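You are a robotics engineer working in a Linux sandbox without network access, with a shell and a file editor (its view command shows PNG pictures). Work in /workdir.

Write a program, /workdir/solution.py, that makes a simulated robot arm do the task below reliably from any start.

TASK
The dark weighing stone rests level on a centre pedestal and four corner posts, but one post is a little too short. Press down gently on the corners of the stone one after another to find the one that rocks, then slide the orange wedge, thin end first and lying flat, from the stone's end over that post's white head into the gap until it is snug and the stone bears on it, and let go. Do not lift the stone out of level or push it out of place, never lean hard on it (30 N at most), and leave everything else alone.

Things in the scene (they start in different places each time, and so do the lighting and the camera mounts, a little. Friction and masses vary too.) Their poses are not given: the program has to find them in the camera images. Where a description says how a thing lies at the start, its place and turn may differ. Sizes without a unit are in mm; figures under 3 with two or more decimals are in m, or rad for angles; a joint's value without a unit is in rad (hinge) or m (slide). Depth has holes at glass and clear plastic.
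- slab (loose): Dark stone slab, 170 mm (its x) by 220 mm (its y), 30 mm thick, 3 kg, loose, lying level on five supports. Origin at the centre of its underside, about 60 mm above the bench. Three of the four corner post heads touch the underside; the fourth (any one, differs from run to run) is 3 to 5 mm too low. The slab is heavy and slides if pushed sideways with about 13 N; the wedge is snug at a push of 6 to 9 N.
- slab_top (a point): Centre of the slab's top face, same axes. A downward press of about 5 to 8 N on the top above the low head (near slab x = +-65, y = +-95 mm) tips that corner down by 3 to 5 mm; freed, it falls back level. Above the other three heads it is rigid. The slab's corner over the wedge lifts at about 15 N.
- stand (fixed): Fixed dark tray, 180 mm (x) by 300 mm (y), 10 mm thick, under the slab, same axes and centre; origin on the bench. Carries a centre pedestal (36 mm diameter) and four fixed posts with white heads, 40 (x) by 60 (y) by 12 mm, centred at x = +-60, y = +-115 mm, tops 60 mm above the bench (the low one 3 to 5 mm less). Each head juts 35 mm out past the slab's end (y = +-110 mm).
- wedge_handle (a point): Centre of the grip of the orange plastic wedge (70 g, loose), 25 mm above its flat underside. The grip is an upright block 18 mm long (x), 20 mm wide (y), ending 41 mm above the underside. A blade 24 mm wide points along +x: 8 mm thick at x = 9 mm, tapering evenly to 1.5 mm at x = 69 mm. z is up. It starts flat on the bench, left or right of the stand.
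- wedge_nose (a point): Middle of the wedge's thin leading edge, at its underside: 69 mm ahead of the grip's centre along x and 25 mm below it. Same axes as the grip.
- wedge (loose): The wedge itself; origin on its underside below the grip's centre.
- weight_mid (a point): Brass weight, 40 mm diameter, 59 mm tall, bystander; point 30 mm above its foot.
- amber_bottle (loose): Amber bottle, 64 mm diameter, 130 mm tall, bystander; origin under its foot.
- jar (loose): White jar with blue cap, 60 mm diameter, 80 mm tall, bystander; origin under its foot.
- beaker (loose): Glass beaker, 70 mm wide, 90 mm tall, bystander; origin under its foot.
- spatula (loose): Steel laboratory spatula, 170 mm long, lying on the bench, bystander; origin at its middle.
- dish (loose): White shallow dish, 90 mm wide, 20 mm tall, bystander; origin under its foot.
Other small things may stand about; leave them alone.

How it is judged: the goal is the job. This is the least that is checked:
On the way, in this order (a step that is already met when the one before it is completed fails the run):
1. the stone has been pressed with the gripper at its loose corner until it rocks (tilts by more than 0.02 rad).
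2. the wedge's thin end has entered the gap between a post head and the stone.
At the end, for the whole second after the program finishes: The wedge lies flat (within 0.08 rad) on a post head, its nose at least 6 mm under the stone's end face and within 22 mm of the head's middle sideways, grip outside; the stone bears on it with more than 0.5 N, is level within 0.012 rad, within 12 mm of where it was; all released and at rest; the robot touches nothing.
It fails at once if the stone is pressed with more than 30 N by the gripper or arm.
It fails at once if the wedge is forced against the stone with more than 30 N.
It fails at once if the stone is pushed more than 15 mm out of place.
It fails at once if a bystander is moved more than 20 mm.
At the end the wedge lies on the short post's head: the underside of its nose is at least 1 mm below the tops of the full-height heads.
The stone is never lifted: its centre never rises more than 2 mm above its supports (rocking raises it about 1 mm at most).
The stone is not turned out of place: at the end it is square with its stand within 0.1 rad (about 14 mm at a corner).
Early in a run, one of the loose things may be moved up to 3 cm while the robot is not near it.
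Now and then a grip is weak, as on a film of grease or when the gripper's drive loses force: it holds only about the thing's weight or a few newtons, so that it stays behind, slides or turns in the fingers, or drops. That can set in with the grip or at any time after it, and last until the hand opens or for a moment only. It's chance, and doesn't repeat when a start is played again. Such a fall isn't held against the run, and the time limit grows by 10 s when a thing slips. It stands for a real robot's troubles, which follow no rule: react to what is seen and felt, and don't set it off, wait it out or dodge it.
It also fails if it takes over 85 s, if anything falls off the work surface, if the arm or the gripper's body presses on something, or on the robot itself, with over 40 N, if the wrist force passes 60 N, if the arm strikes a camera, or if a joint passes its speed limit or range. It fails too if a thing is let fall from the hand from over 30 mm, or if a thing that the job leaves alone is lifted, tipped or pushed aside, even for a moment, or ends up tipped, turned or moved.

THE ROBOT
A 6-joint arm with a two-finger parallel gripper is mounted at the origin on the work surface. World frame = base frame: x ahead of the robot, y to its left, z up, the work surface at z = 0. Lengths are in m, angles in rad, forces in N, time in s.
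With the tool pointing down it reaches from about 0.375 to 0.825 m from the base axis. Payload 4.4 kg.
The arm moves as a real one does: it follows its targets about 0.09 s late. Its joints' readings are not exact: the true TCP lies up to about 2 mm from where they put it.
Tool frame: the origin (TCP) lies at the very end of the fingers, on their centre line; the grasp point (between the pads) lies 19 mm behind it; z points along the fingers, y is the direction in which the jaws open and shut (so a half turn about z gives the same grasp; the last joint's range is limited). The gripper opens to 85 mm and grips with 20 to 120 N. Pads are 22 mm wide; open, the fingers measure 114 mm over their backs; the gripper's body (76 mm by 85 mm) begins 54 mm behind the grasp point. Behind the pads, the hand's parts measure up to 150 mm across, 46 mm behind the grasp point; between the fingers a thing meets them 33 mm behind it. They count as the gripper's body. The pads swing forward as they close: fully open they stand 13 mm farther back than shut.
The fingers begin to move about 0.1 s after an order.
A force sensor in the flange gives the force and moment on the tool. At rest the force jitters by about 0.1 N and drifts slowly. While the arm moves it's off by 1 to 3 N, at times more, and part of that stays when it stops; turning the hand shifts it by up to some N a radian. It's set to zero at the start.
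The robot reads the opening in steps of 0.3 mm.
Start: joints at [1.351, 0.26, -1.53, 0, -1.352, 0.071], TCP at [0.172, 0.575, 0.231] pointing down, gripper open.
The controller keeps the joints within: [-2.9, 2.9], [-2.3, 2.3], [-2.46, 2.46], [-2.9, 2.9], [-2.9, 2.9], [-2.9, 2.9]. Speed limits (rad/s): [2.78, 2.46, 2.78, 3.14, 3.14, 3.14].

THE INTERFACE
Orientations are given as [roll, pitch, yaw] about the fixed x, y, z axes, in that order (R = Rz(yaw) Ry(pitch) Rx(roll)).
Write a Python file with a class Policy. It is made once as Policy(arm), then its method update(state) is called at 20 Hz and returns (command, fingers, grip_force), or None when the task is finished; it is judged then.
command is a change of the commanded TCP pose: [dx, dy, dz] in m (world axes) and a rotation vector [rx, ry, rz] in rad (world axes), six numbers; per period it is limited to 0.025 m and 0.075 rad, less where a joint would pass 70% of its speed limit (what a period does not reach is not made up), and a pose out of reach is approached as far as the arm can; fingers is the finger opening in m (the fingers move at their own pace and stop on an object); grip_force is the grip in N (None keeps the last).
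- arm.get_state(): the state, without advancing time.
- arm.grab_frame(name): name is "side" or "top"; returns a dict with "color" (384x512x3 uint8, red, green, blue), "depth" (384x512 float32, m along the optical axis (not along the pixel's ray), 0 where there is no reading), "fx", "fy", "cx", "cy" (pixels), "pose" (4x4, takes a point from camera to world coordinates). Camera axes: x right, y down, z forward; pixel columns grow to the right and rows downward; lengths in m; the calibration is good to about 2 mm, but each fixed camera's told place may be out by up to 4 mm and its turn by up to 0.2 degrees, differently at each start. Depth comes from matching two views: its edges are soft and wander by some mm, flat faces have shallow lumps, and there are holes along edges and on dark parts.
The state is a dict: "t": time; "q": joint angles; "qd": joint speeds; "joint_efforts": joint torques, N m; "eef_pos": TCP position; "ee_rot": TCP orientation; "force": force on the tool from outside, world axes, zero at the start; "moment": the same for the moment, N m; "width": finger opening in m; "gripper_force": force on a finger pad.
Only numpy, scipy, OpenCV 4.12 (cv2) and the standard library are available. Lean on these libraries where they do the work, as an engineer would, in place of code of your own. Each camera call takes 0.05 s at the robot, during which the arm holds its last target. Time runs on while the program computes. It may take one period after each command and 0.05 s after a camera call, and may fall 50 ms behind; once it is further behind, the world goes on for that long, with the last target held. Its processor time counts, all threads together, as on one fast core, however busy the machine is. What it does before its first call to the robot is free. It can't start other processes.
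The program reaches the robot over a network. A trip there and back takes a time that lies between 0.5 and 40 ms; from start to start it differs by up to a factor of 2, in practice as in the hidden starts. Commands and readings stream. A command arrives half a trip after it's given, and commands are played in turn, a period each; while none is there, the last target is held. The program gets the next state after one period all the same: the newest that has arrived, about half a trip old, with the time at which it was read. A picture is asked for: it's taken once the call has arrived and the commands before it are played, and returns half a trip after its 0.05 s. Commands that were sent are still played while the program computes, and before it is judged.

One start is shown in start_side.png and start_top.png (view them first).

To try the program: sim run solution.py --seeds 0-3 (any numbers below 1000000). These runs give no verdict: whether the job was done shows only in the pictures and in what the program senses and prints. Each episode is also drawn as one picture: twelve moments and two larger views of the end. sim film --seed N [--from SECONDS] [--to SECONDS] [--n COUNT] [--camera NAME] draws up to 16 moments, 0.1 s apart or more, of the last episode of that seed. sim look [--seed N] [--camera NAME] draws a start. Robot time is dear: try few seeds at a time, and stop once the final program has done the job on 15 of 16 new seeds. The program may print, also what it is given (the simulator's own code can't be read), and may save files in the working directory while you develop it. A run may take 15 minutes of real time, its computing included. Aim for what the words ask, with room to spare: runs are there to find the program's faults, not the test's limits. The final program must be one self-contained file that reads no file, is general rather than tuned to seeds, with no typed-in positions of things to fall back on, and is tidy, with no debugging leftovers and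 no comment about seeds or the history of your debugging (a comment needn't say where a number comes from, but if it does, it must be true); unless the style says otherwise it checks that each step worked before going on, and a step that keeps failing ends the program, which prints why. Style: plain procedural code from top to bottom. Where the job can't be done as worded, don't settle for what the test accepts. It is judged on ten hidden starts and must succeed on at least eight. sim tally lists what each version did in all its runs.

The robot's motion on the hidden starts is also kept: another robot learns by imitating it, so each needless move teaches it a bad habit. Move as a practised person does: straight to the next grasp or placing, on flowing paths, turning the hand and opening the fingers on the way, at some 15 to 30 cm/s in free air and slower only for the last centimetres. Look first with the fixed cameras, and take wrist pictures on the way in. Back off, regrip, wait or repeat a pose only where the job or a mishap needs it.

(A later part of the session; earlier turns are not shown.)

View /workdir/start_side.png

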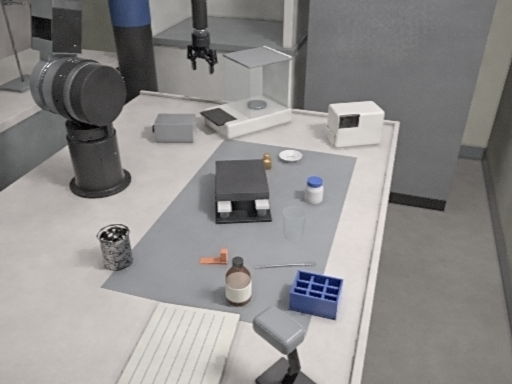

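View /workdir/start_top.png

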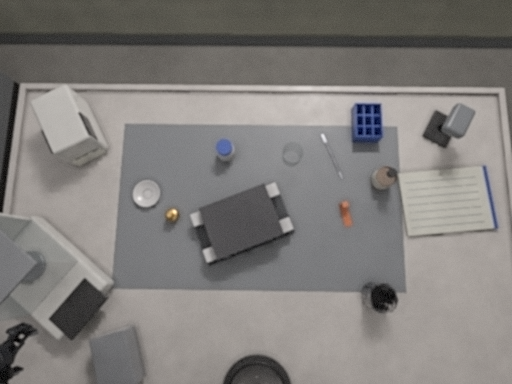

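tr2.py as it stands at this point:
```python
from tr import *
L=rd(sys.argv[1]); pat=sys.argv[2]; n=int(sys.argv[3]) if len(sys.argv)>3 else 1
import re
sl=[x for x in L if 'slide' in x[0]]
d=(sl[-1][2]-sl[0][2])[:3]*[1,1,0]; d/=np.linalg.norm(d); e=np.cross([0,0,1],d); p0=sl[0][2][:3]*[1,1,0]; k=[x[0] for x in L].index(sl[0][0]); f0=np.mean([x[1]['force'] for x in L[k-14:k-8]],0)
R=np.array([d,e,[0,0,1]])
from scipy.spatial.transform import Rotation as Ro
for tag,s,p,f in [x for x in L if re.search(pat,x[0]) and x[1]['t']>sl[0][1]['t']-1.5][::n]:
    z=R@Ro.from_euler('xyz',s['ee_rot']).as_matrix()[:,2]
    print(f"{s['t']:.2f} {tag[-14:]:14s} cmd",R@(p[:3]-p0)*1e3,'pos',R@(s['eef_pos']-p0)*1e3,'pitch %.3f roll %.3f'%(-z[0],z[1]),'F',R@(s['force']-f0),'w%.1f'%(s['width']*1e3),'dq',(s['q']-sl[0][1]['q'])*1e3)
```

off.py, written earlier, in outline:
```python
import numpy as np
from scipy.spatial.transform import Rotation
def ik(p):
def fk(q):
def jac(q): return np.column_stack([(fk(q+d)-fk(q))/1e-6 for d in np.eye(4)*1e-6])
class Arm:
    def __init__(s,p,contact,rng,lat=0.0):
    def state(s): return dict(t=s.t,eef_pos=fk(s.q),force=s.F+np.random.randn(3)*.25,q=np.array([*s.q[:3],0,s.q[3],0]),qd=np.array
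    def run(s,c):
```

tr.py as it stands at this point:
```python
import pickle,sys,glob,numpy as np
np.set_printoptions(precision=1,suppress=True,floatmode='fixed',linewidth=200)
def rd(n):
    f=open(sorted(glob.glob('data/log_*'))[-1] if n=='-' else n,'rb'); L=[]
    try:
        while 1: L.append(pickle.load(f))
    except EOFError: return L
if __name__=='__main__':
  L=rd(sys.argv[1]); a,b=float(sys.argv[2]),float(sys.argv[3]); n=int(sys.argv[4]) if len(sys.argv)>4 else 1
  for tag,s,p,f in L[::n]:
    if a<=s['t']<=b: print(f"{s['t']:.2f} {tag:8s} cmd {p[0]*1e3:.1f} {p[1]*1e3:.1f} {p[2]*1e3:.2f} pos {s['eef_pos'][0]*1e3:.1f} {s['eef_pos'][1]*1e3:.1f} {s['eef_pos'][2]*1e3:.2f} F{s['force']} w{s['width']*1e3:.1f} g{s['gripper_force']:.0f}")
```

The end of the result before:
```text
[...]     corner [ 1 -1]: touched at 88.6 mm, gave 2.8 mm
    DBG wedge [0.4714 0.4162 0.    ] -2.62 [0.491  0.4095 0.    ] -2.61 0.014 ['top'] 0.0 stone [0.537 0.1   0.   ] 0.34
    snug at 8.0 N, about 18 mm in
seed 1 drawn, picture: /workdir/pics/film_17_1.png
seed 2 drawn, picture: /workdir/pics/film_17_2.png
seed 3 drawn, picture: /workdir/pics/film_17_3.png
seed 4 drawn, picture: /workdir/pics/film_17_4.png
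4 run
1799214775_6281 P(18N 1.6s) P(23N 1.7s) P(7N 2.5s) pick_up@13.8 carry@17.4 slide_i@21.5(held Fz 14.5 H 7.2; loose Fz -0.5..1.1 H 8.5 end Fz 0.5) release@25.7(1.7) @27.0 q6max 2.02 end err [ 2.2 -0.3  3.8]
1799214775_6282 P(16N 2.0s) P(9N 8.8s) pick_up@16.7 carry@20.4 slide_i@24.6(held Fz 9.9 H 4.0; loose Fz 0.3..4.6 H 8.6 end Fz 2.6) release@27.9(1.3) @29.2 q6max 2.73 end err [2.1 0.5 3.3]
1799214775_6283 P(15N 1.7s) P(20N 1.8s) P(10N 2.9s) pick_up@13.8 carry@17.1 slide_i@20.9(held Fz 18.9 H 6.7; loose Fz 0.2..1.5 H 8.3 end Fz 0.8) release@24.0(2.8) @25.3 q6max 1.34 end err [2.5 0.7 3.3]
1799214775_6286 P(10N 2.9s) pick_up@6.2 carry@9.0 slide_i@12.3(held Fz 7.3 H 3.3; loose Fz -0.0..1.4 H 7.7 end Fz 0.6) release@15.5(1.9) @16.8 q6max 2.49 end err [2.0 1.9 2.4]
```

```bash
cd /workdir; python3 tr.py data/log_1799214775_6282.pkl 7 16.8 4; echo; python3 tr.py data/log_1799214775_6281.pkl 7.4 9.9 | cut -c1-120; python3 tr2.py data/log_1799214775_6283.pkl 'slide|rel' 2
```

```bash
cd /workdir; cat > when.py <<'E'
import cv2,numpy as np,subprocess,sys
for s in sys.argv[1:]:
    p=subprocess.run(f'sim film --seed {s} --from 0 --to 7.5 --n 16 --camera side',shell=True,capture_output=True,text=True).stdout.split()[-1]
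    a=cv2.imread(p).astype('f4'); H,W=a.shape[:2]; h,w=H//4,W//4; o=[]
    for k in range(16):
        c=a[k//4*h:k//4*h+h,k%4*w:k%4*w+w]; r=(c[...,2]-c[...,1]-np.maximum(c[...,1]-c[...,0]-.8*(c[...,2]-c[...,1]),0))/(c.sum(2)+30); r[:h//4]=0; r[:,200:]=0; r[:,:80]=0; r=cv2.blur(r,(3,3)); v,u=np.unravel_index(r.argmax(),r.shape); o.append(f'{u},{v}')
    print(s,' '.join(o))
E
python3 when.py 1 2 3 4
```

View /workdir/pics/film_17_2.png

```text
7.11 find_lo/glide cmd 698.1 91.0 98.37 pos 695.3 91.3 102.93 F[-4.4  1.1  0.3] w0.0 g0
7.31 find_lo/glide cmd 699.1 90.9 94.09 pos 696.5 91.1 99.43 F[-5.0  0.0  0.4] w0.0 g0
7.51 find_lo/glide cmd 699.2 90.8 91.96 pos 698.5 91.2 94.90 F[-4.6  0.0  0.6] w0.0 g0
7.71 find_lo/glide cmd 699.3 90.8 90.93 pos 698.9 91.1 92.05 F[-4.0  0.5  0.2] w0.0 g0
7.91 find_lo/press/creep_d cmd 699.3 90.8 90.32 pos 699.4 91.2 91.65 F[-4.0  0.3  0.3] w0.0 g0
8.11 find_lo/press/creep_d cmd 699.3 90.8 89.72 pos 699.7 91.2 91.20 F[-4.1  0.3  0.4] w0.0 g0
8.31 find_lo/press/creep_d cmd 699.3 90.8 89.12 pos 699.8 91.2 90.46 F[-4.3  0.6  0.6] w0.0 g0
8.51 find_lo/press/creep_d cmd 699.3 90.8 88.52 pos 700.0 91.3 90.01 F[-4.2  0.3  0.5] w0.0 g0
8.71 find_lo/press/creep_d cmd 699.3 90.8 88.00 pos 700.2 91.3 89.65 F[-4.3  0.2  0.3] w0.0 g0
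8.91 find_lo/press/creep_d cmd 699.3 90.8 87.58 pos 700.3 91.4 89.28 F[-4.5  0.3  0.2] w0.0 g0
9.11 find_lo/press/creep_d cmd 699.3 90.8 87.22 pos 700.5 91.4 88.97 F[-4.3  0.2  0.3] w0.0 g0
9.31 find_lo/press/creep_d cmd 699.3 90.8 86.95 pos 700.6 91.4 88.75 F[-4.3  0.5  0.3] w0.0 g0
9.51 find_lo/press/creep_d cmd 699.3 90.8 86.73 pos 700.6 91.4 88.57 F[-4.4  0.4  0.3] w0.0 g0
9.71 find_lo/press/creep_d cmd 699.3 90.8 86.50 pos 700.5 91.4 88.02 F[-0.1  1.7  6.9] w-0.0 g3
9.91 find_lo/press/creep_d cmd 699.3 90.8 86.21 pos 700.4 91.3 87.88 F[0.5 1.7 7.3] w-0.0 g3
10.11 find_lo/press/creep_d cmd 699.3 90.8 86.08 pos 700.4 91.3 87.87 F[0.3 1.9 7.5] w-0.0 g3
10.31 find_lo/press/creep_d cmd 699.3 90.8 86.01 pos 700.3 91.4 87.87 F[0.4 1.9 7.2] w-0.0 g3
10.51 find_lo/press/creep_d cmd 699.3 90.8 85.94 pos 700.4 91.4 87.85 F[-2.6  1.2  6.4] w-0.0 g3
10.71 find_lo/press/creep_d cmd 699.3 90.8 85.86 pos 700.4 91.4 87.85 F[-4.1  1.2  5.8] w-0.0 g3
10.91 find_lo/press/creep_d cmd 699.3 90.8 85.79 pos 700.4 91.4 87.83 F[-4.1  1.2  5.8] w-0.0 g3
11.11 find_lo/press/creep_d cmd 699.3 90.8 85.72 pos 700.4 91.4 87.84 F[-4.1  1.3  5.9] w-0.0 g3
11.31 find_lo/press/creep_d cmd 699.3 90.8 85.65 pos 700.4 91.4 87.82 F[-4.2  1.2  5.8] w-0.0 g3
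11.51 find_lo/press/creep_d cmd 699.3 90.8 85.58 pos 700.4 91.4 87.84 F[-4.1  1.1  5.8] w-0.0 g3
11.71 find_lo/press/creep_d cmd 699.3 90.8 85.50 pos 700.4 91.4 87.82 F[-4.1  1.2  5.8] w-0.0 g3
11.91 find_lo/press/creep_d cmd 699.3 90.8 85.43 pos 700.4 91.4 87.83 F[-4.1  1.2  5.9] w-0.0 g3
12.11 find_lo/press/creep_d cmd 699.3 90.8 85.36 pos 700.4 91.4 87.84 F[-4.3  1.0  5.8] w-0.0 g3
12.31 find_lo/press/creep_d cmd 699.3 90.8 85.29 pos 700.4 91.4 87.80 F[-3.5  1.4  6.1] w-0.0 g3
12.51 find_lo/press/creep_d cmd 699.3 90.8 85.22 pos 700.6 91.4 87.07 F[-2.6  2.7  7.3] w-0.0 g3
12.71 find_lo/press/creep_d cmd 699.3 90.8 85.14 pos 700.6 91.4 87.00 F[-2.4  2.8  7.4] w-0.0 g3
12.91 find_lo/press/creep_d cmd 699.3 90.8 85.07 pos 700.6 91.4 87.01 F[-2.6  2.8  7.1] w-0.0 g3
13.11 find_lo/press/creep_d cmd 699.3 90.8 85.00 pos 700.6 91.4 87.01 F[-2.6  2.9  7.3] w-0.0 g3
13.31 find_lo/press/creep_d cmd 699.3 90.8 84.93 pos 700.6 91.4 87.01 F[-2.5  2.8  7.3] w-0.0 g3
13.51 find_lo/press/creep_d cmd 699.3 90.8 84.86 pos 700.6 91.4 87.01 F[-2.7  2.9  7.4] w-0.0 g3
13.71 find_lo/press/creep_d cmd 699.3 90.8 84.78 pos 700.6 91.4 87.01 F[-2.6  2.8  7.2] w-0.0 g3
13.91 find_lo/press/creep_d cmd 699.3 90.8 84.71 pos 700.6 91.4 87.00 F[-2.5  2.7  7.2] w-0.0 g3
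14.11 find_lo/press/creep_d cmd 699.3 90.8 84.64 pos 700.6 91.4 87.01 F[-2.6  2.8  7.3] w-0.0 g3
14.31 find_lo/press/creep_d cmd 699.3 90.8 84.57 pos 700.6 91.4 87.01 F[-2.4  2.9  7.3] w-0.0 g3
14.51 find_lo/press/creep_d cmd 699.3 90.8 84.50 pos 700.6 91.4 86.99 F[-2.5  3.0  7.2] w-0.0 g3
14.71 find_lo/press/creep_d cmd 699.3 90.8 84.42 pos 700.6 91.4 87.00 F[-2.6  2.8  7.1] w-0.0 g3
14.91 find_lo/press/creep_d cmd 699.3 90.8 84.35 pos 700.7 91.4 86.46 F[0.0 3.9 8.2] w-0.0 g4
15.11 find_lo/press/creep_d cmd 699.3 90.8 84.28 pos 700.7 91.5 86.44 F[-0.1  3.9  8.0] w-0.0 g4
15.31 find_lo/press/creep_d cmd 699.3 90.8 84.21 pos 700.7 91.4 86.44 F[-0.1  4.0  8.1] w-0.0 g4
15.51 find_lo/press/creep_d cmd 699.3 90.8 84.14 pos 700.7 91.4 86.44 F[-0.2  4.1  8.2] w-0.0 g4
15.71 find_lo/press/creep_d cmd 699.3 90.8 84.06 pos 700.7 91.4 86.43 F[-0.4  4.1  8.0] w-0.0 g4
15.91 find_lo/press/creep_d cmd 699.3 90.8 83.99 pos 700.7 91.4 86.44 F[-0.2  4.2  8.1] w-0.0 g4
16.11 find_lo/press/creep_d cmd 699.3 90.8 83.92 pos 700.7 91.4 86.43 F[-0.3  3.7  8.1] w-0.0 g4
16.31 find_lo/press/creep_d cmd 699.3 90.8 83.85 pos 700.7 91.5 86.45 F[-0.3  3.9  8.1] w-0.0 g4
16.51 find_lo/press/creep_d cmd 699.3 90.8 83.78 pos 700.7 91.4 85.87 F[-1.0  3.0  7.8] w-0.0 g4

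7.41 find_lo/press/creep_d cmd 516.1 -44.3 90.91 pos 516.4 -44.0 92.22 F[-1.9 -0.5  0.4] w0.0 g0
7.46 find_lo/press/creep_d cmd 516.1 -44.3 90.76 pos 516.5 -44.0 92.15 F[-1.7 -0.4  0.3] w0.0 g0
7.51 find_lo/press/creep_d cmd 516.1 -44.3 90.61 pos 516.6 -44.0 92.07 F[-1.6 -0.6  0.0] w0.0 g0
7.56 find_lo/press/creep_d cmd 516.1 -44.3 90.46 pos 516.6 -44.0 91.96 F[-1.7 -0.7  0.3] w0.0 g0
7.61 find_lo/press/creep_d cmd 516.1 -44.3 90.31 pos 516.7 -44.0 91.83 F[-1.5 -0.5  0.6] w0.0 g0
7.66 find_lo/press/creep_d cmd 516.1 -44.3 90.16 pos 516.7 -44.0 91.68 F[-1.5 -0.6  0.3] w0.0 g0
7.71 find_lo/press/creep_d cmd 516.1 -44.3 90.01 pos 516.8 -44.0 91.51 F[-1.9 -0.7 -0.0] w0.0 g0
7.76 find_lo/press/creep_d cmd 516.1 -44.3 89.86 pos 516.8 -44.0 91.33 F[-2.0 -0.8 -0.0] w0.0 g0
7.81 find_lo/press/creep_d cmd 516.1 -44.3 89.71 pos 516.8 -44.0 91.17 F[-1.9 -0.7  0.1] w0.0 g0
7.86 find_lo/press/creep_d cmd 516.1 -44.3 89.56 pos 516.9 -44.0 91.02 F[-2.0 -0.8  0.2] w0.0 g0
7.91 find_lo/press/creep_d cmd 516.1 -44.3 89.41 pos 516.9 -44.0 90.88 F[-1.8 -0.7  0.1] w0.0 g0
7.96 find_lo/press/creep_d cmd 516.1 -44.3 89.26 pos 516.9 -44.0 90.76 F[-1.7 -0.7  0.2] w0.0 g0
8.01 find_lo/press/creep_d cmd 516.1 -44.3 89.11 pos 517.0 -44.0 90.64 F[-1.7 -0.6  0.3] w0.0 g0
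8.06 find_lo/press/creep_d cmd 516.1 -44.3 88.97 pos 517.1 -44.0 90.56 F[-1.7 -0.7  0.3] w0.0 g0
8.11 find_lo/press/creep_d cmd 516.1 -44.3 88.84 pos 517.1 -44.0 90.46 F[-1.5 -0.6  0.4] w0.0 g0
8.16 find_lo/press/creep_d cmd 516.1 -44.3 88.72 pos 517.2 -44.0 90.37 F[-1.6 -0.6  0.2] w0.0 g0
8.21 find_lo/press/creep_d cmd 516.1 -44.3 88.61 pos 517.2 -44.0 90.26 F[-1.7 -0.7  0.0] w0.0 g0
8.26 find_lo/press/creep_d cmd 516.1 -44.3 88.50 pos 517.3 -44.0 90.19 F[-1.7 -0.6  0.0] w0.0 g0
8.31 find_lo/press/creep_d cmd 516.1 -44.3 88.40 pos 517.3 -44.0 90.08 F[-1.7 -0.5  0.0] w0.0 g0
8.36 find_lo/press/creep_d cmd 516.1 -44.3 88.30 pos 517.4 -44.0 90.00 F[-1.8 -0.7  0.1] w0.0 g0
8.41 find_lo/press/creep_d cmd 516.1 -44.3 88.20 pos 517.4 -44.0 89.92 F[-1.4 -0.7  0.4] w0.0 g0
8.46 find_lo/press/creep_d cmd 516.1 -44.3 88.11 pos 517.4 -44.0 89.84 F[-1.4 -0.7  0.0] w0.0 g0
8.51 find_lo/press/creep_d cmd 516.1 -44.3 88.03 pos 517.5 -44.0 89.77 F[-1.6 -0.9 -0.1] w0.0 g0
8.56 find_lo/press/creep_d cmd 516.1 -44.3 87.95 pos 517.5 -44.0 89.72 F[-1.5 -0.8  0.1] w0.0 g0
8.61 find_lo/press/creep_d cmd 516.1 -44.3 87.87 pos 517.5 -44.0 89.64 F[-1.5 -0.9 -0.1] w0.0 g0
8.66 find_lo/press/creep_d cmd 516.1 -44.3 87.80 pos 517.6 -44.0 89.58 F[-1.5 -0.8  0.1] w0.0 g0
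8.71 find_lo/press/creep_d cmd 516.1 -44.3 87.73 pos 517.6 -44.0 89.52 F[-1.5 -0.8 -0.1] w0.0 g0
8.76 find_lo/press/creep_d cmd 516.1 -44.3 87.66 pos 517.6 -44.0 89.47 F[-1.5 -0.7 -0.0] w0.0 g0
8.81 find_lo/press/creep_d cmd 516.1 -44.3 87.60 pos 517.7 -44.0 89.41 F[-1.4 -1.1  0.2] w0.0 g0
8.86 find_lo/press/creep_d cmd 516.1 -44.3 87.54 pos 517.7 -44.0 89.37 F[-1.5 -0.9  0.2] w0.0 g0
8.91 find_lo/press/creep_d cmd 516.1 -44.3 87.49 pos 517.7 -44.0 89.33 F[-1.5 -0.7  0.1] w0.0 g0
8.96 find_lo/press/creep_d cmd 516.1 -44.3 87.42 pos 517.6 -44.0 89.20 F[-1.6 -0.8  0.1] w0.0 g0
9.01 find_lo/press/creep_d cmd 516.1 -44.3 87.33 pos 517.3 -44.0 88.88 F[ 1.6 -0.7  6.4] w0.0 g4
9.06 find_lo/press cmd 516.1 -44.3 88.83 pos 517.3 -44.0 88.79 F[-0.2 -0.2 23.0] w0.0 g11
9.11 find_lo/glide cmd 516.1 -44.4 90.96 pos 517.3 -44.0 88.79 F[-0.3 -0.1 22.9] w0.0 g11
9.16 find_lo/glide cmd 516.0 -44.8 94.30 pos 517.3 -44.0 88.78 F[-0.0 -0.2 22.8] w0.0 g11
9.21 find_lo/glide cmd 515.8 -46.1 98.72 pos 517.3 -44.0 88.79 F[-0.2 -0.2 22.9] w0.0 g11
9.26 find_lo/glide cmd 515.4 -48.6 103.39 pos 517.1 -44.1 88.92 F[1.1 0.2 2.3] w-0.0 g1
9.31 find_lo/glide cmd 514.8 -52.3 107.54 pos 514.6 -44.7 89.78 F[-0.8 -0.4 -0.3] w0.0 g0
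9.36 find_lo/glide cmd 514.0 -57.4 111.23 pos 511.7 -46.2 91.82 F[-1.0  0.2  0.2] w0.0 g0
9.41 find_lo/glide cmd 513.0 -64.0 114.41 pos 509.3 -48.9 95.14 F[-1.7  0.7 -0.4] w0.0 g0
9.46 find_lo/glide cmd 511.7 -72.2 116.93 pos 508.4 -52.9 99.98 F[-0.7 -0.0 -0.1] w0.0 g0
9.51 find_lo/glide cmd 510.2 -81.9 118.70 pos 508.9 -58.5 105.92 F[-2.3 -1.5 -1.2] w0.0 g0
9.56 find_lo/glide cmd 508.5 -92.9 119.72 pos 510.0 -65.8 112.10 F[-0.2 -0.5  0.2] w0.0 g0
9.61 find_lo/glide cmd 506.5 -105.2 120.00 pos 510.9 -74.7 117.43 F[-1.0 -1.5 -0.0] w0.0 g0
9.66 find_lo/glide cmd 504.4 -118.6 120.00 pos 510.9 -85.1 121.16 F[ 0.4 -0.7  0.7] w0.0 g0
9.71 find_lo/glide cmd 502.3 -132.5 120.00 pos 509.7 -96.6 123.07 F[ 0.7 -1.8  0.5] w0.0 g0
9.76 find_lo/glide cmd 500.1 -146.3 120.00 pos 507.6 -109.4 123.73 F[-1.8 -1.2 -1.1] w0.0 g0
9.81 find_lo/glide cmd 497.9 -160.0 120.00 pos 505.3 -123.0 124.33 F[-0.8 -1.6 -1.4] w0.0 g0
9.86 find_lo/glide cmd 495.9 -172.8 120.00 pos 502.9 -137.1 124.86 F[-1.0 -0.5 -0.8] w0.0 g0
20.92 ouch_d/creep_d cmd [ 0.0  0.0 77.4] pos [ 0.0 -0.2 78.8] pitch 0.070 roll -0.000 F [ 0.1  1.0 -0.3] w17.4 dq [0.0 0.0 0.0 0.0 0.0 0.0]
21.02 ouch_d/creep_d cmd [ 0.0  0.0 77.0] pos [ 0.2 -0.1 77.9] pitch 0.070 roll 0.000 F [ 0.3  0.7 -0.1] w17.4 dq [ 0.2  0.9 -0.6 -0.0  1.0  0.3]
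21.12 ouch_d/creep_d cmd [ 0.0  0.0 76.5] pos [ 0.2 -0.2 77.7] pitch 0.070 roll -0.000 F [0.4 0.8 0.1] w17.4 dq [ 0.3  1.2 -0.7 -0.1  1.8  0.5]
21.22 ouch_d/creep_d cmd [ 0.0  0.0 76.1] pos [ 0.1 -0.4 77.5] pitch 0.070 roll -0.000 F [0.3 0.7 0.2] w17.4 dq [ 0.3  1.4 -0.8 -0.1  2.6  0.6]
21.32 ouch_d/creep_d cmd [ 0.0  0.0 75.6] pos [ 0.1 -0.4 77.1] pitch 0.070 roll -0.000 F [0.4 0.7 0.4] w17.4 dq [ 0.3  1.9 -1.1 -0.2  3.3  0.6]
21.42 ouch_d/creep_d cmd [ 0.0  0.0 75.2] pos [ 0.2 -0.3 76.5] pitch 0.070 roll -0.000 F [0.5 0.6 0.1] w17.4 dq [ 0.3  2.5 -1.4 -0.2  4.1  0.7]
21.52 slide_i/swing  cmd [ 0.8  0.0 74.8] pos [ 0.2 -0.2 75.9] pitch 0.070 roll -0.000 F [-0.1  0.6  1.9] w17.4 dq [ 0.3  3.3 -1.7 -0.2  4.9  0.8]
21.62 slide_i/swing  cmd [ 2.4  0.0 74.6] pos [ 0.1 -0.2 75.6] pitch 0.070 roll 0.000 F [-2.1  0.5  6.7] w17.4 dq [ 0.2  3.7 -1.7 -0.4  5.3  0.8]
21.72 slide_i/swing  cmd [ 4.0  0.0 74.6] pos [ 0.1 -0.2 75.6] pitch 0.070 roll 0.000 F [-2.3  0.3  7.2] w17.4 dq [ 0.2  3.8 -1.7 -0.4  5.3  0.8]
21.82 slide_i/swing  cmd [ 5.6  0.0 74.6] pos [ 0.5 -0.3 75.5] pitch 0.069 roll -0.000 F [-2.4  0.8  7.7] w17.4 dq [ 0.3  3.8 -1.7  0.8  5.3 -0.8]
21.92 slide_i/swing  cmd [ 7.2  0.0 74.6] pos [ 2.1 -0.6 75.1] pitch 0.065 roll -0.002 F [-3.1  1.1  9.4] w17.4 dq [ 0.3  3.8 -1.7  5.9  5.2 -3.0]
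22.02 slide_i/swing  cmd [ 8.8  0.0 74.7] pos [ 3.5 -0.9 74.8] pitch 0.061 roll -0.003 F [-3.2 -0.1 10.4] w17.4 dq [ 0.3  3.8 -1.6 10.5  5.3 -5.2]
22.12 slide_i/swing  cmd [10.4  0.0 74.8] pos [ 5.0 -1.2 74.4] pitch 0.057 roll -0.004 F [-3.5  0.7 10.0] w17.4 dq [ 0.3  3.8 -1.6 15.2  5.3 -7.5]
22.22 slide_i/swing  cmd [12.0  0.0 74.9] pos [ 6.8 -0.6 74.1] pitch 0.052 roll -0.003 F [-3.8 -0.5 10.1] w17.4 dq [ 0.3  3.8 -1.6 20.0  2.6 -9.6]
22.32 slide_i/swing  cmd [13.6  0.0 75.0] pos [ 8.5 -0.2 73.7] pitch 0.048 roll -0.002 F [-4.3 -0.3 11.2] w17.4 dq [  0.2   3.8  -1.6  24.6   0.4 -11.8]
22.42 slide_i/swing  cmd [15.2  0.0 75.1] pos [10.2  0.2 73.4] pitch 0.043 roll -0.001 F [-4.1 -0.3 11.2] w17.4 dq [  0.3   3.8  -1.6  29.3  -1.8 -14.0]
22.52 slide_i/swing  cmd [16.8  0.0 75.2] pos [11.9  0.7 73.0] pitch 0.038 roll -0.000 F [-4.3 -0.2 11.4] w17.4 dq [  0.3   3.8  -1.6  34.0  -4.0 -16.1]
22.62 slide_i/swing  cmd [18.4  0.0 75.3] pos [13.6  1.1 72.7] pitch 0.034 roll 0.001 F [-4.2 -0.1 11.8] w17.4 dq [  0.3   3.8  -1.6  38.7  -6.2 -18.3]
22.72 slide_i/swing  cmd [20.0  0.0 75.4] pos [15.4  1.5 72.4] pitch 0.029 roll 0.001 F [-4.6  0.5 12.2] w17.4 dq [  0.3   3.8  -1.6  43.5  -8.4 -20.4]
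22.82 slide_i/swing  cmd [21.6  0.0 75.5] pos [17.1  1.9 72.1] pitch 0.024 roll 0.002 F [-3.9  0.7 11.9] w17.4 dq [  0.2   3.7  -1.6  48.2 -10.6 -22.6]
22.92 slide_i/swing  cmd [23.2  0.0 75.6] pos [18.8  2.4 71.8] pitch 0.020 roll 0.003 F [-4.3  0.2 11.5] w17.4 dq [  0.2   3.8  -1.6  52.9 -12.8 -24.7]
23.02 slide_i/swing  cmd [24.8  0.0 75.7] pos [20.6  2.8 71.5] pitch 0.015 roll 0.004 F [-3.9  0.4 12.6] w17.4 dq [  0.2   3.8  -1.6  57.5 -15.0 -26.8]
23.12 slide_i/swing  cmd [26.4  0.0 75.8] pos [22.0  3.1 71.3] pitch 0.011 roll 0.004 F [-6.6  0.4 18.7] w17.4 dq [  0.2   3.7  -1.6  61.4 -16.9 -28.9]
23.22 slide_i/swing  cmd [27.0  0.0 75.8] pos [23.6  3.1 71.3] pitch 0.007 roll 0.005 F [-3.4  0.2 11.2] w17.4 dq [  0.2   3.8  -0.9  66.2 -19.2 -30.9]
23.32 slide_i/swing  cmd [28.0  0.0 75.8] pos [25.1  3.2 71.1] pitch 0.003 roll 0.005 F [-0.5  0.1  1.2] w21.5 dq [  0.3   3.8  -0.7  70.3 -20.7 -32.1]
23.42 slide_i/swing  cmd [29.4  0.0 75.7] pos [27.2  3.9 71.1] pitch -0.003 roll 0.007 F [0.2 0.6 0.2] w22.1 dq [  0.3   3.8  -0.1  75.5 -24.9 -34.5]
23.52 slide_i/swing  cmd [30.8  0.0 75.7] pos [28.8  2.7 72.5] pitch -0.008 roll 0.005 F [-0.2  0.5  0.6] w22.1 dq [  0.3   3.9   3.7  81.4 -28.7 -36.9]
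23.62 slide_i/swing  cmd [32.2  0.0 75.6] pos [30.0  1.0 74.0] pitch -0.012 roll 0.002 F [-0.3  0.5 -0.1] w22.1 dq [  0.3   3.8   7.7  86.7 -31.7 -39.1]
23.72 slide_i/swing  cmd [33.6  0.0 75.6] pos [31.5  0.4 74.7] pitch -0.016 roll 0.002 F [-0.5  0.6  0.6] w22.1 dq [  0.3   3.8   9.6  91.5 -34.3 -41.2]
23.82 slide_i/swing  cmd [34.6  0.0 75.6] pos [33.2  0.4 74.7] pitch -0.020 roll 0.002 F [-2.3  0.5  1.3] w22.1 dq [  0.5   3.8  10.2  95.9 -36.5 -43.2]
23.92 slide_i/swing  cmd [35.2  0.0 75.5] pos [34.4  0.3 74.9] pitch -0.023 roll 0.002 F [-6.8  0.9  0.5] w22.1 dq [  0.8   3.8  10.8  98.7 -37.9 -44.9]
24.02 release/swing  cmd [30.8 -0.0 75.5] pos [34.7  0.1 75.1] pitch -0.024 roll 0.001 F [-8.3  1.3  0.5] w22.1 dq [  0.8   3.8  11.3  99.8 -38.5 -45.6]
24.12 et_go_/set_fin cmd [30.8 -0.0 75.5] pos [34.7  0.0 75.1] pitch -0.024 roll 0.001 F [-0.4  0.8  1.1] w28.0 dq [  0.9   3.8  11.4  99.9 -38.5 -45.6]
24.22 /let_go_/glide cmd [30.8 -0.0 76.7] pos [33.6  0.3 75.2] pitch -0.021 roll 0.002 F [0.2 0.5 0.6] w30.1 dq [  0.9   3.8  11.3  96.5 -38.5 -42.9]
24.32 /let_go_/glide cmd [30.8 -0.0 78.7] pos [32.8  0.6 75.4] pitch -0.019 roll 0.003 F [0.3 0.4 0.7] w30.1 dq [  0.9   3.8  11.3  93.8 -38.5 -42.0]
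24.42 /let_go_/glide cmd [30.8 -0.0 81.7] pos [32.2  0.3 76.3] pitch -0.017 roll 0.002 F [0.4 0.5 0.0] w30.1 dq [  0.9   2.5  11.3  92.5 -38.5 -41.4]
24.52 /let_go_/glide cmd [30.8 -0.0 86.0] pos [31.7 -0.2 78.9] pitch -0.016 roll -0.000 F [ 0.4  0.1 -0.1] w30.1 dq [  0.9  -1.4  11.3  91.6 -39.5 -41.1]
24.62 /let_go_/glide cmd [30.8 -0.0 92.4] pos [31.8  0.6 83.3] pitch -0.016 roll 0.001 F [ 0.6  0.7 -0.2] w30.1 dq [  0.9  -7.3  12.7  91.0 -48.1 -40.7]
24.72 /let_go_/glide cmd [ 30.8  -0.0 101.9] pos [31.5  0.1 90.0] pitch -0.015 roll 0.000 F [ 0.5 -0.1  0.9] w30.1 dq [  0.9 -14.6  16.8  90.6 -58.5 -40.4]
24.82 /let_go_/glide cmd [ 30.8  -0.0 115.8] pos [31.4 -0.0 98.7] pitch -0.015 roll 0.001 F [-0.6  0.5  0.5] w30.1 dq [  0.9 -23.9  22.6  90.3 -73.7 -40.1]
24.92 /let_go_/glide cmd [ 30.8  -0.0 132.3] pos [ 31.2   0.4 110.6] pitch -0.014 roll 0.002 F [-0.3  0.9 -0.5] w30.1 dq [  0.9 -36.5  30.2  89.1 -94.9 -38.7]
25.02 /let_go_/glide cmd [ 30.8  -0.0 144.7] pos [ 30.8   0.3 126.8] pitch -0.009 roll 0.001 F [-2.3  1.5  0.1] w30.1 dq [   2.9  -54.3   39.4   84.0 -119.9  -34.1]
25.12 /let_go_/glide cmd [ 30.8  -0.0 152.2] pos [ 30.6  -1.3 144.0] pitch -0.003 roll -0.004 F [-0.0  0.0  0.6] w30.1 dq [   6.0  -73.5   48.7   79.2 -141.2  -30.0]
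25.22 /let_go_/glide cmd [ 30.8  -0.0 155.5] pos [ 30.6  -2.5 155.9] pitch 0.002 roll -0.008 F [ 0.8 -0.4  1.9] w30.1 dq [   8.2  -86.6   55.5   76.1 -155.4  -27.3]
```

```text
1 87,152 87,151 87,152 87,152 87,152 91,153 91,153 91,153 91,153 91,153 91,153 91,153 91,153 91,153 91,153 91,153
2 123,93 123,93 123,93 125,92 125,92 125,92 125,92 125,92 125,92 125,92 125,92 125,92 125,92 130,157 130,157 130,157
3 158,96 158,96 158,96 158,96 160,97 160,97 160,97 160,97 160,97 160,97 160,97 160,97 160,97 160,97 160,97 160,97
4 151,88 151,88 151,88 151,88 151,88 151,88 153,89 153,89 153,89 153,89 153,89 153,89 152,89 153,90 153,90 153,90
```

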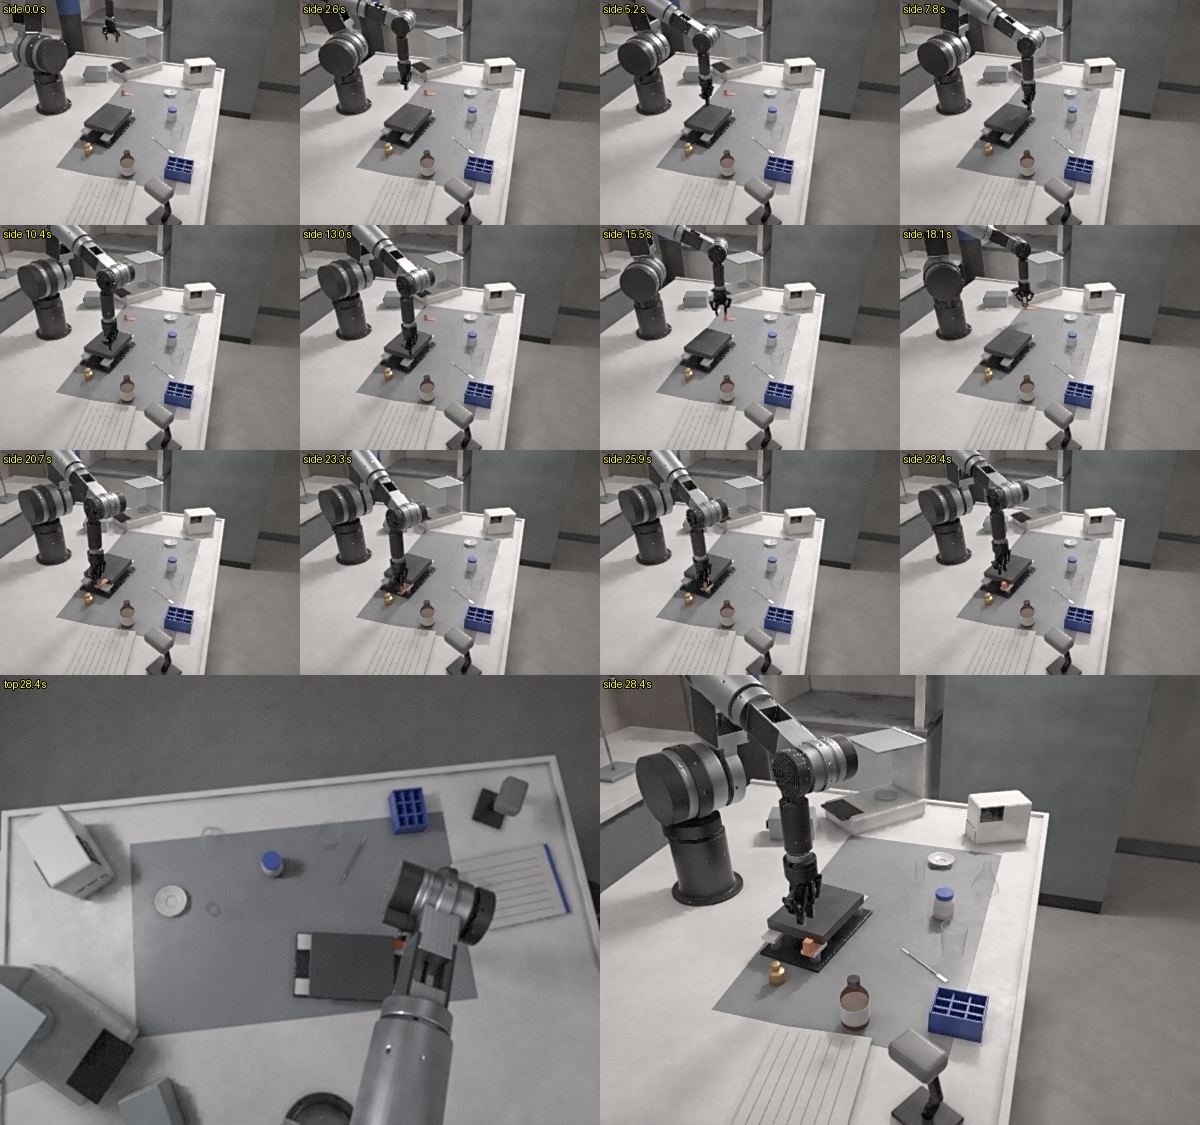

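```bash
cd /workdir; cat > pa.py <<'E'
from tr import *
import off,cv2,itertools
names=sorted(glob.glob('data/log_*'))[-int(sys.argv[1]):]
cells=[]
for n in names:
    L=rd(n)
    for pr,g in itertools.groupby(enumerate(L),lambda x:'press' in x[1][0]):
        if not pr: continue
        g=list(g); i,k=g[0][0]-30,min(g[-1][0]+3,g[0][0]+50); S=L[i:k]
        Q=np.array([s['q'][[1,2]] for _,s,_,_ in S]); C=np.array([off.ik(p[:3])[[1,2]] for _,_,p,_ in S]); Z=np.array([s['eef_pos'][2] for _,s,_,_ in S]); F=np.array([s['force'][2] for _,s,_,_ in S])
        im=np.full((260,400,3),255,'u1'); x=np.arange(len(S))*4.8
        def pl(y,c): cv2.polylines(im,[np.c_[x[:len(y)],200-y].astype('i4')],False,c,1,cv2.LINE_AA)
        pl(0*x,(200,200,200)); pl(0*x+30,(230,230,230)); cv2.line(im,(144,0),(144,260),(220,220,220)); cv2.line(im,(0,0),(0,260),(0,0,0))
        pl(np.diff(Q[:,0])*2e4*6,(0,0,255)); pl(-np.diff(Q[:,1])*2e4*6,(255,0,0)); pl((C[:-2,0]-Q[2:,0])*2e4,(180,180,255)); pl(-(C[:-2,1]-Q[2:,1])*2e4,(255,200,150)); pl(F*5,(0,0,0)); pl((Z-.089)*1e4,(0,160,0))
        cv2.putText(im,n[-8:-4]+' r%.2f'%np.hypot(*S[-1][2][:2]),(250,15),0,.5,(0,0,0)); cells.append(im)
while len(cells)%4: cells.append(cells[0]*0+255)
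cv2.imwrite('a.png',np.vstack([np.hstack(cells[i:i+4]) for i in range(0,len(cells),4)]))
E
python3 pa.py 5
```

View /workdir/a.png

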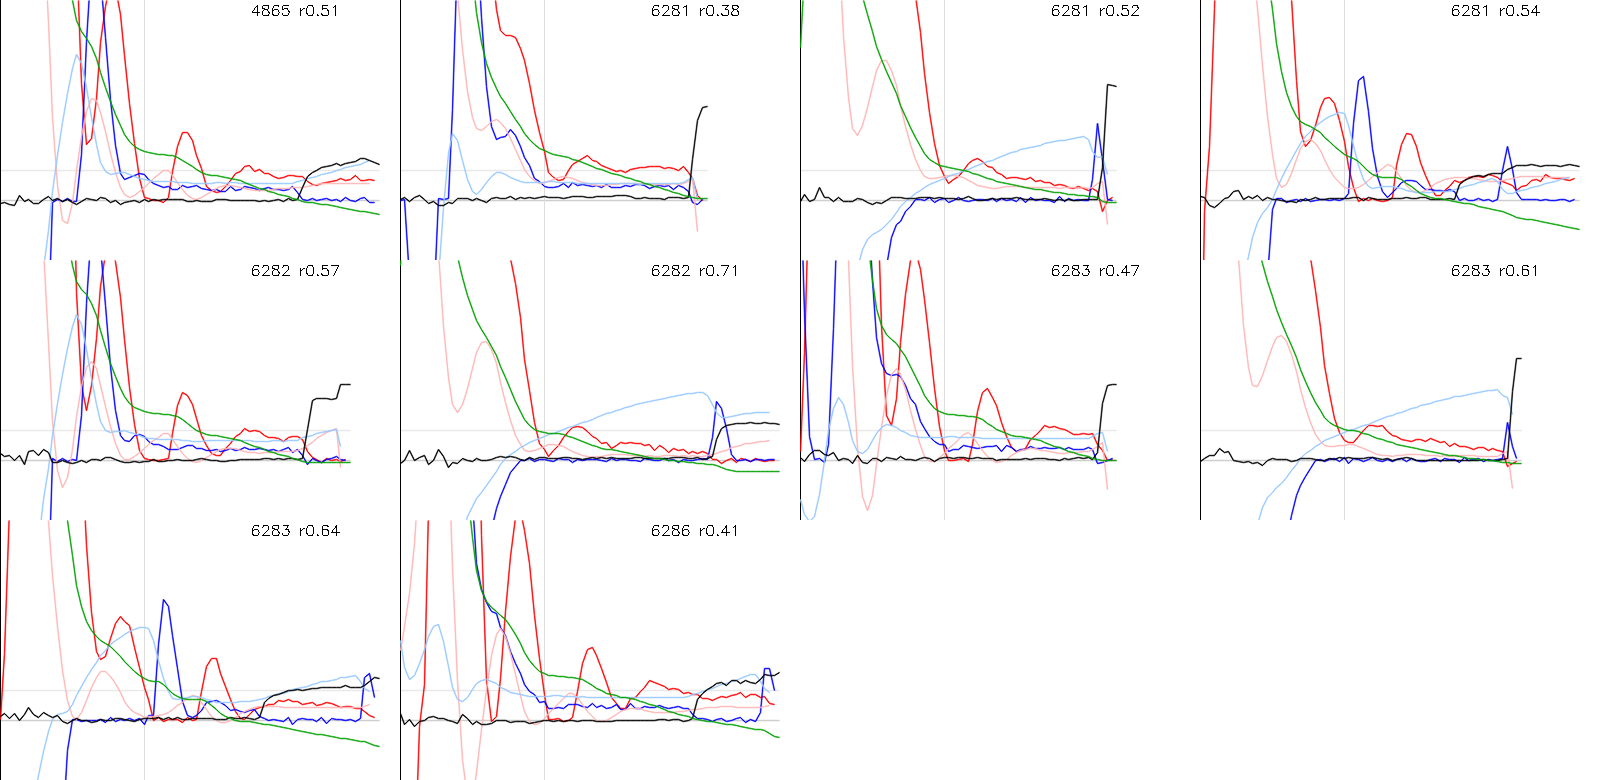

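```bash
cd /workdir; cat > idn8.py <<'E'
from tr import *
import off,cv2
from scipy.optimize import differential_evolution
np.set_printoptions(precision=4,floatmode='maxprec')
j=int(sys.argv[1]); names=['data/log_1799214775_6281.pkl','data/log_1799214775_6283.pkl','data/log_1799214775_6282.pkl']; h=.005
D=[]
for n in names:
    L=[x for x in rd(n) if x[1]['t']<13.5]
    T=np.array([s['t'] for _,s,_,_ in L]); T[0]=T[1]-.05; T=T[1]+.05*(np.arange(len(T))-1) if abs(np.diff(T)-.05).max()<.012 else print('gap',np.diff(T).max())
    Q=np.array([s['q'] for _,s,_,_ in L]); V=np.array([s['qd'] for _,s,_,_ in L]); F=np.array([s['force'][2] for _,s,_,_ in L]); F[abs(F)<3]=0
    C=np.array([off.ik(p[:3]) for _,_,p,_ in L]); t=np.arange(0,2600)*h+T[0]; a=Q[:,1]; b=Q[:,1]-Q[:,2]
    ext=np.interp(t,T,F*{1:-(.376*np.sin(a)+.514*np.sin(b)),2:.514*np.sin(b)}[j])
    r=np.interp(t,np.r_[T[0],T+.05],np.r_[off.ik(L[0][1]['eef_pos'])[j],C[:,j]]); r+=Q[0,j]-r[0]
    D.append((r,ext,np.interp(t,T,abs(V).max(1)),Q[:260,j],V[:260,j],F[:260]))
r,ext,sp,Q,V,F=(np.array([d[k] for d in D]) for k in range(6))
M,fr,vis={1:(68,35.2,41),2:(20.7,26.6,31)}[j]
def sim(p):
    kp,kd,kf,ki,lim,beta,tf,i0,v0,st,vs,db,ms=p[:13]; o=p[13:16]; d=np.round(p[16:19]/h).astype(int)
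    R=np.array([r[i][np.clip(np.arange(2600)[:,None]-d[i],0,2599)] for i in range(3)]).transpose(1,0,2)+o*1e-3
    q=Q[:,:1]+0*o; v=0*o; I=i0*lim+0*o; rf=q.copy(); out=[]; m=M*ms
    for k in range(2600):
        if k%10==0: out.append(q)
        rfd=(R[k]-rf)/tf; rf=rf+rfd*h; e=rf-q; x=e-beta*v
        I=np.clip(I+ki*h*(sp[:,k,None]<v0)*x*(abs(x)>db),-lim,lim)
        w=v+(kp*e-kd*v+kf*rfd+I+ext[:,k,None]-vis*v)/m*h; v=np.sign(w)*np.maximum(abs(w)-fr*(1+st*np.exp(-abs(v)/vs))/m*h,0); q=q+v*h
    return np.array(out).transpose(2,1,0)
W=1/(1+abs(V)/.04)*(F<9)
def cost(p):
    s=sim(p); return np.sqrt((((s-Q)*W)**2).mean((1,2)))*1e3+2*np.sqrt(((np.diff(s-Q,axis=2)*W[:,1:])**2).mean((1,2)))*1e3
f=differential_evolution(cost,[(3000,9000),(100,900),(0,600),(5000,70000),(15,50),(0,.12),(.005,.09),(-1,1),(.05,.4),(0,.5),(.0003,.02),(0,.001),(.7,1.2)]+[(-1,1)]*3+[(-.01,.045)]*3,maxiter=500,popsize=12,seed=0,tol=1e-3,vectorized=True,updating='deferred',polish=False)
print(j,f.x.round(4).tolist(),f.fun)
s=sim(f.x[:,None])[0]; img=np.full((900,1600,3),255,'u1')
for n in range(3):
    for y,c in((np.diff(Q[n]),(0,0,0)),(np.diff(s[n]),(0,0,255))):
        cv2.polylines(img,[np.c_[np.arange(259)*6,n*300+150-np.clip(y*2e4*5,-145,145)].astype('i4')],False,c,1,cv2.LINE_AA)
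cv2.imwrite(f'j{j}.png',img)
E
export OMP_NUM_THREADS=1; (python3 idn8.py 1 & python3 idn8.py 2; wait); python3 -c "
import cv2,numpy as np; cv2.imwrite('a.png',np.vstack([cv2.imread('j1.png'),cv2.imread('j2.png')]))"
```

View /workdir/a.png

```text
1 [6825.4497, 576.8882, 390.0883, 24383.5983, 49.953, 0.0272, 0.0204, -0.0733, 0.3112, 0.0957, 0.0146, 0.001, 0.9745, -0.9948, -0.919, -0.9988, 0.0353, 0.0356, 0.0343] 0.4720078135982273
2 [4886.1309, 260.8547, 218.7154, 20182.3666, 47.3642, 0.006, 0.0596, 0.0468, 0.2975, 0.0605, 0.0059, 0.0008, 1.0828, -0.8109, -0.4235, -0.0925, 0.0219, 0.0205, 0.0176] 0.42324832604529966
```

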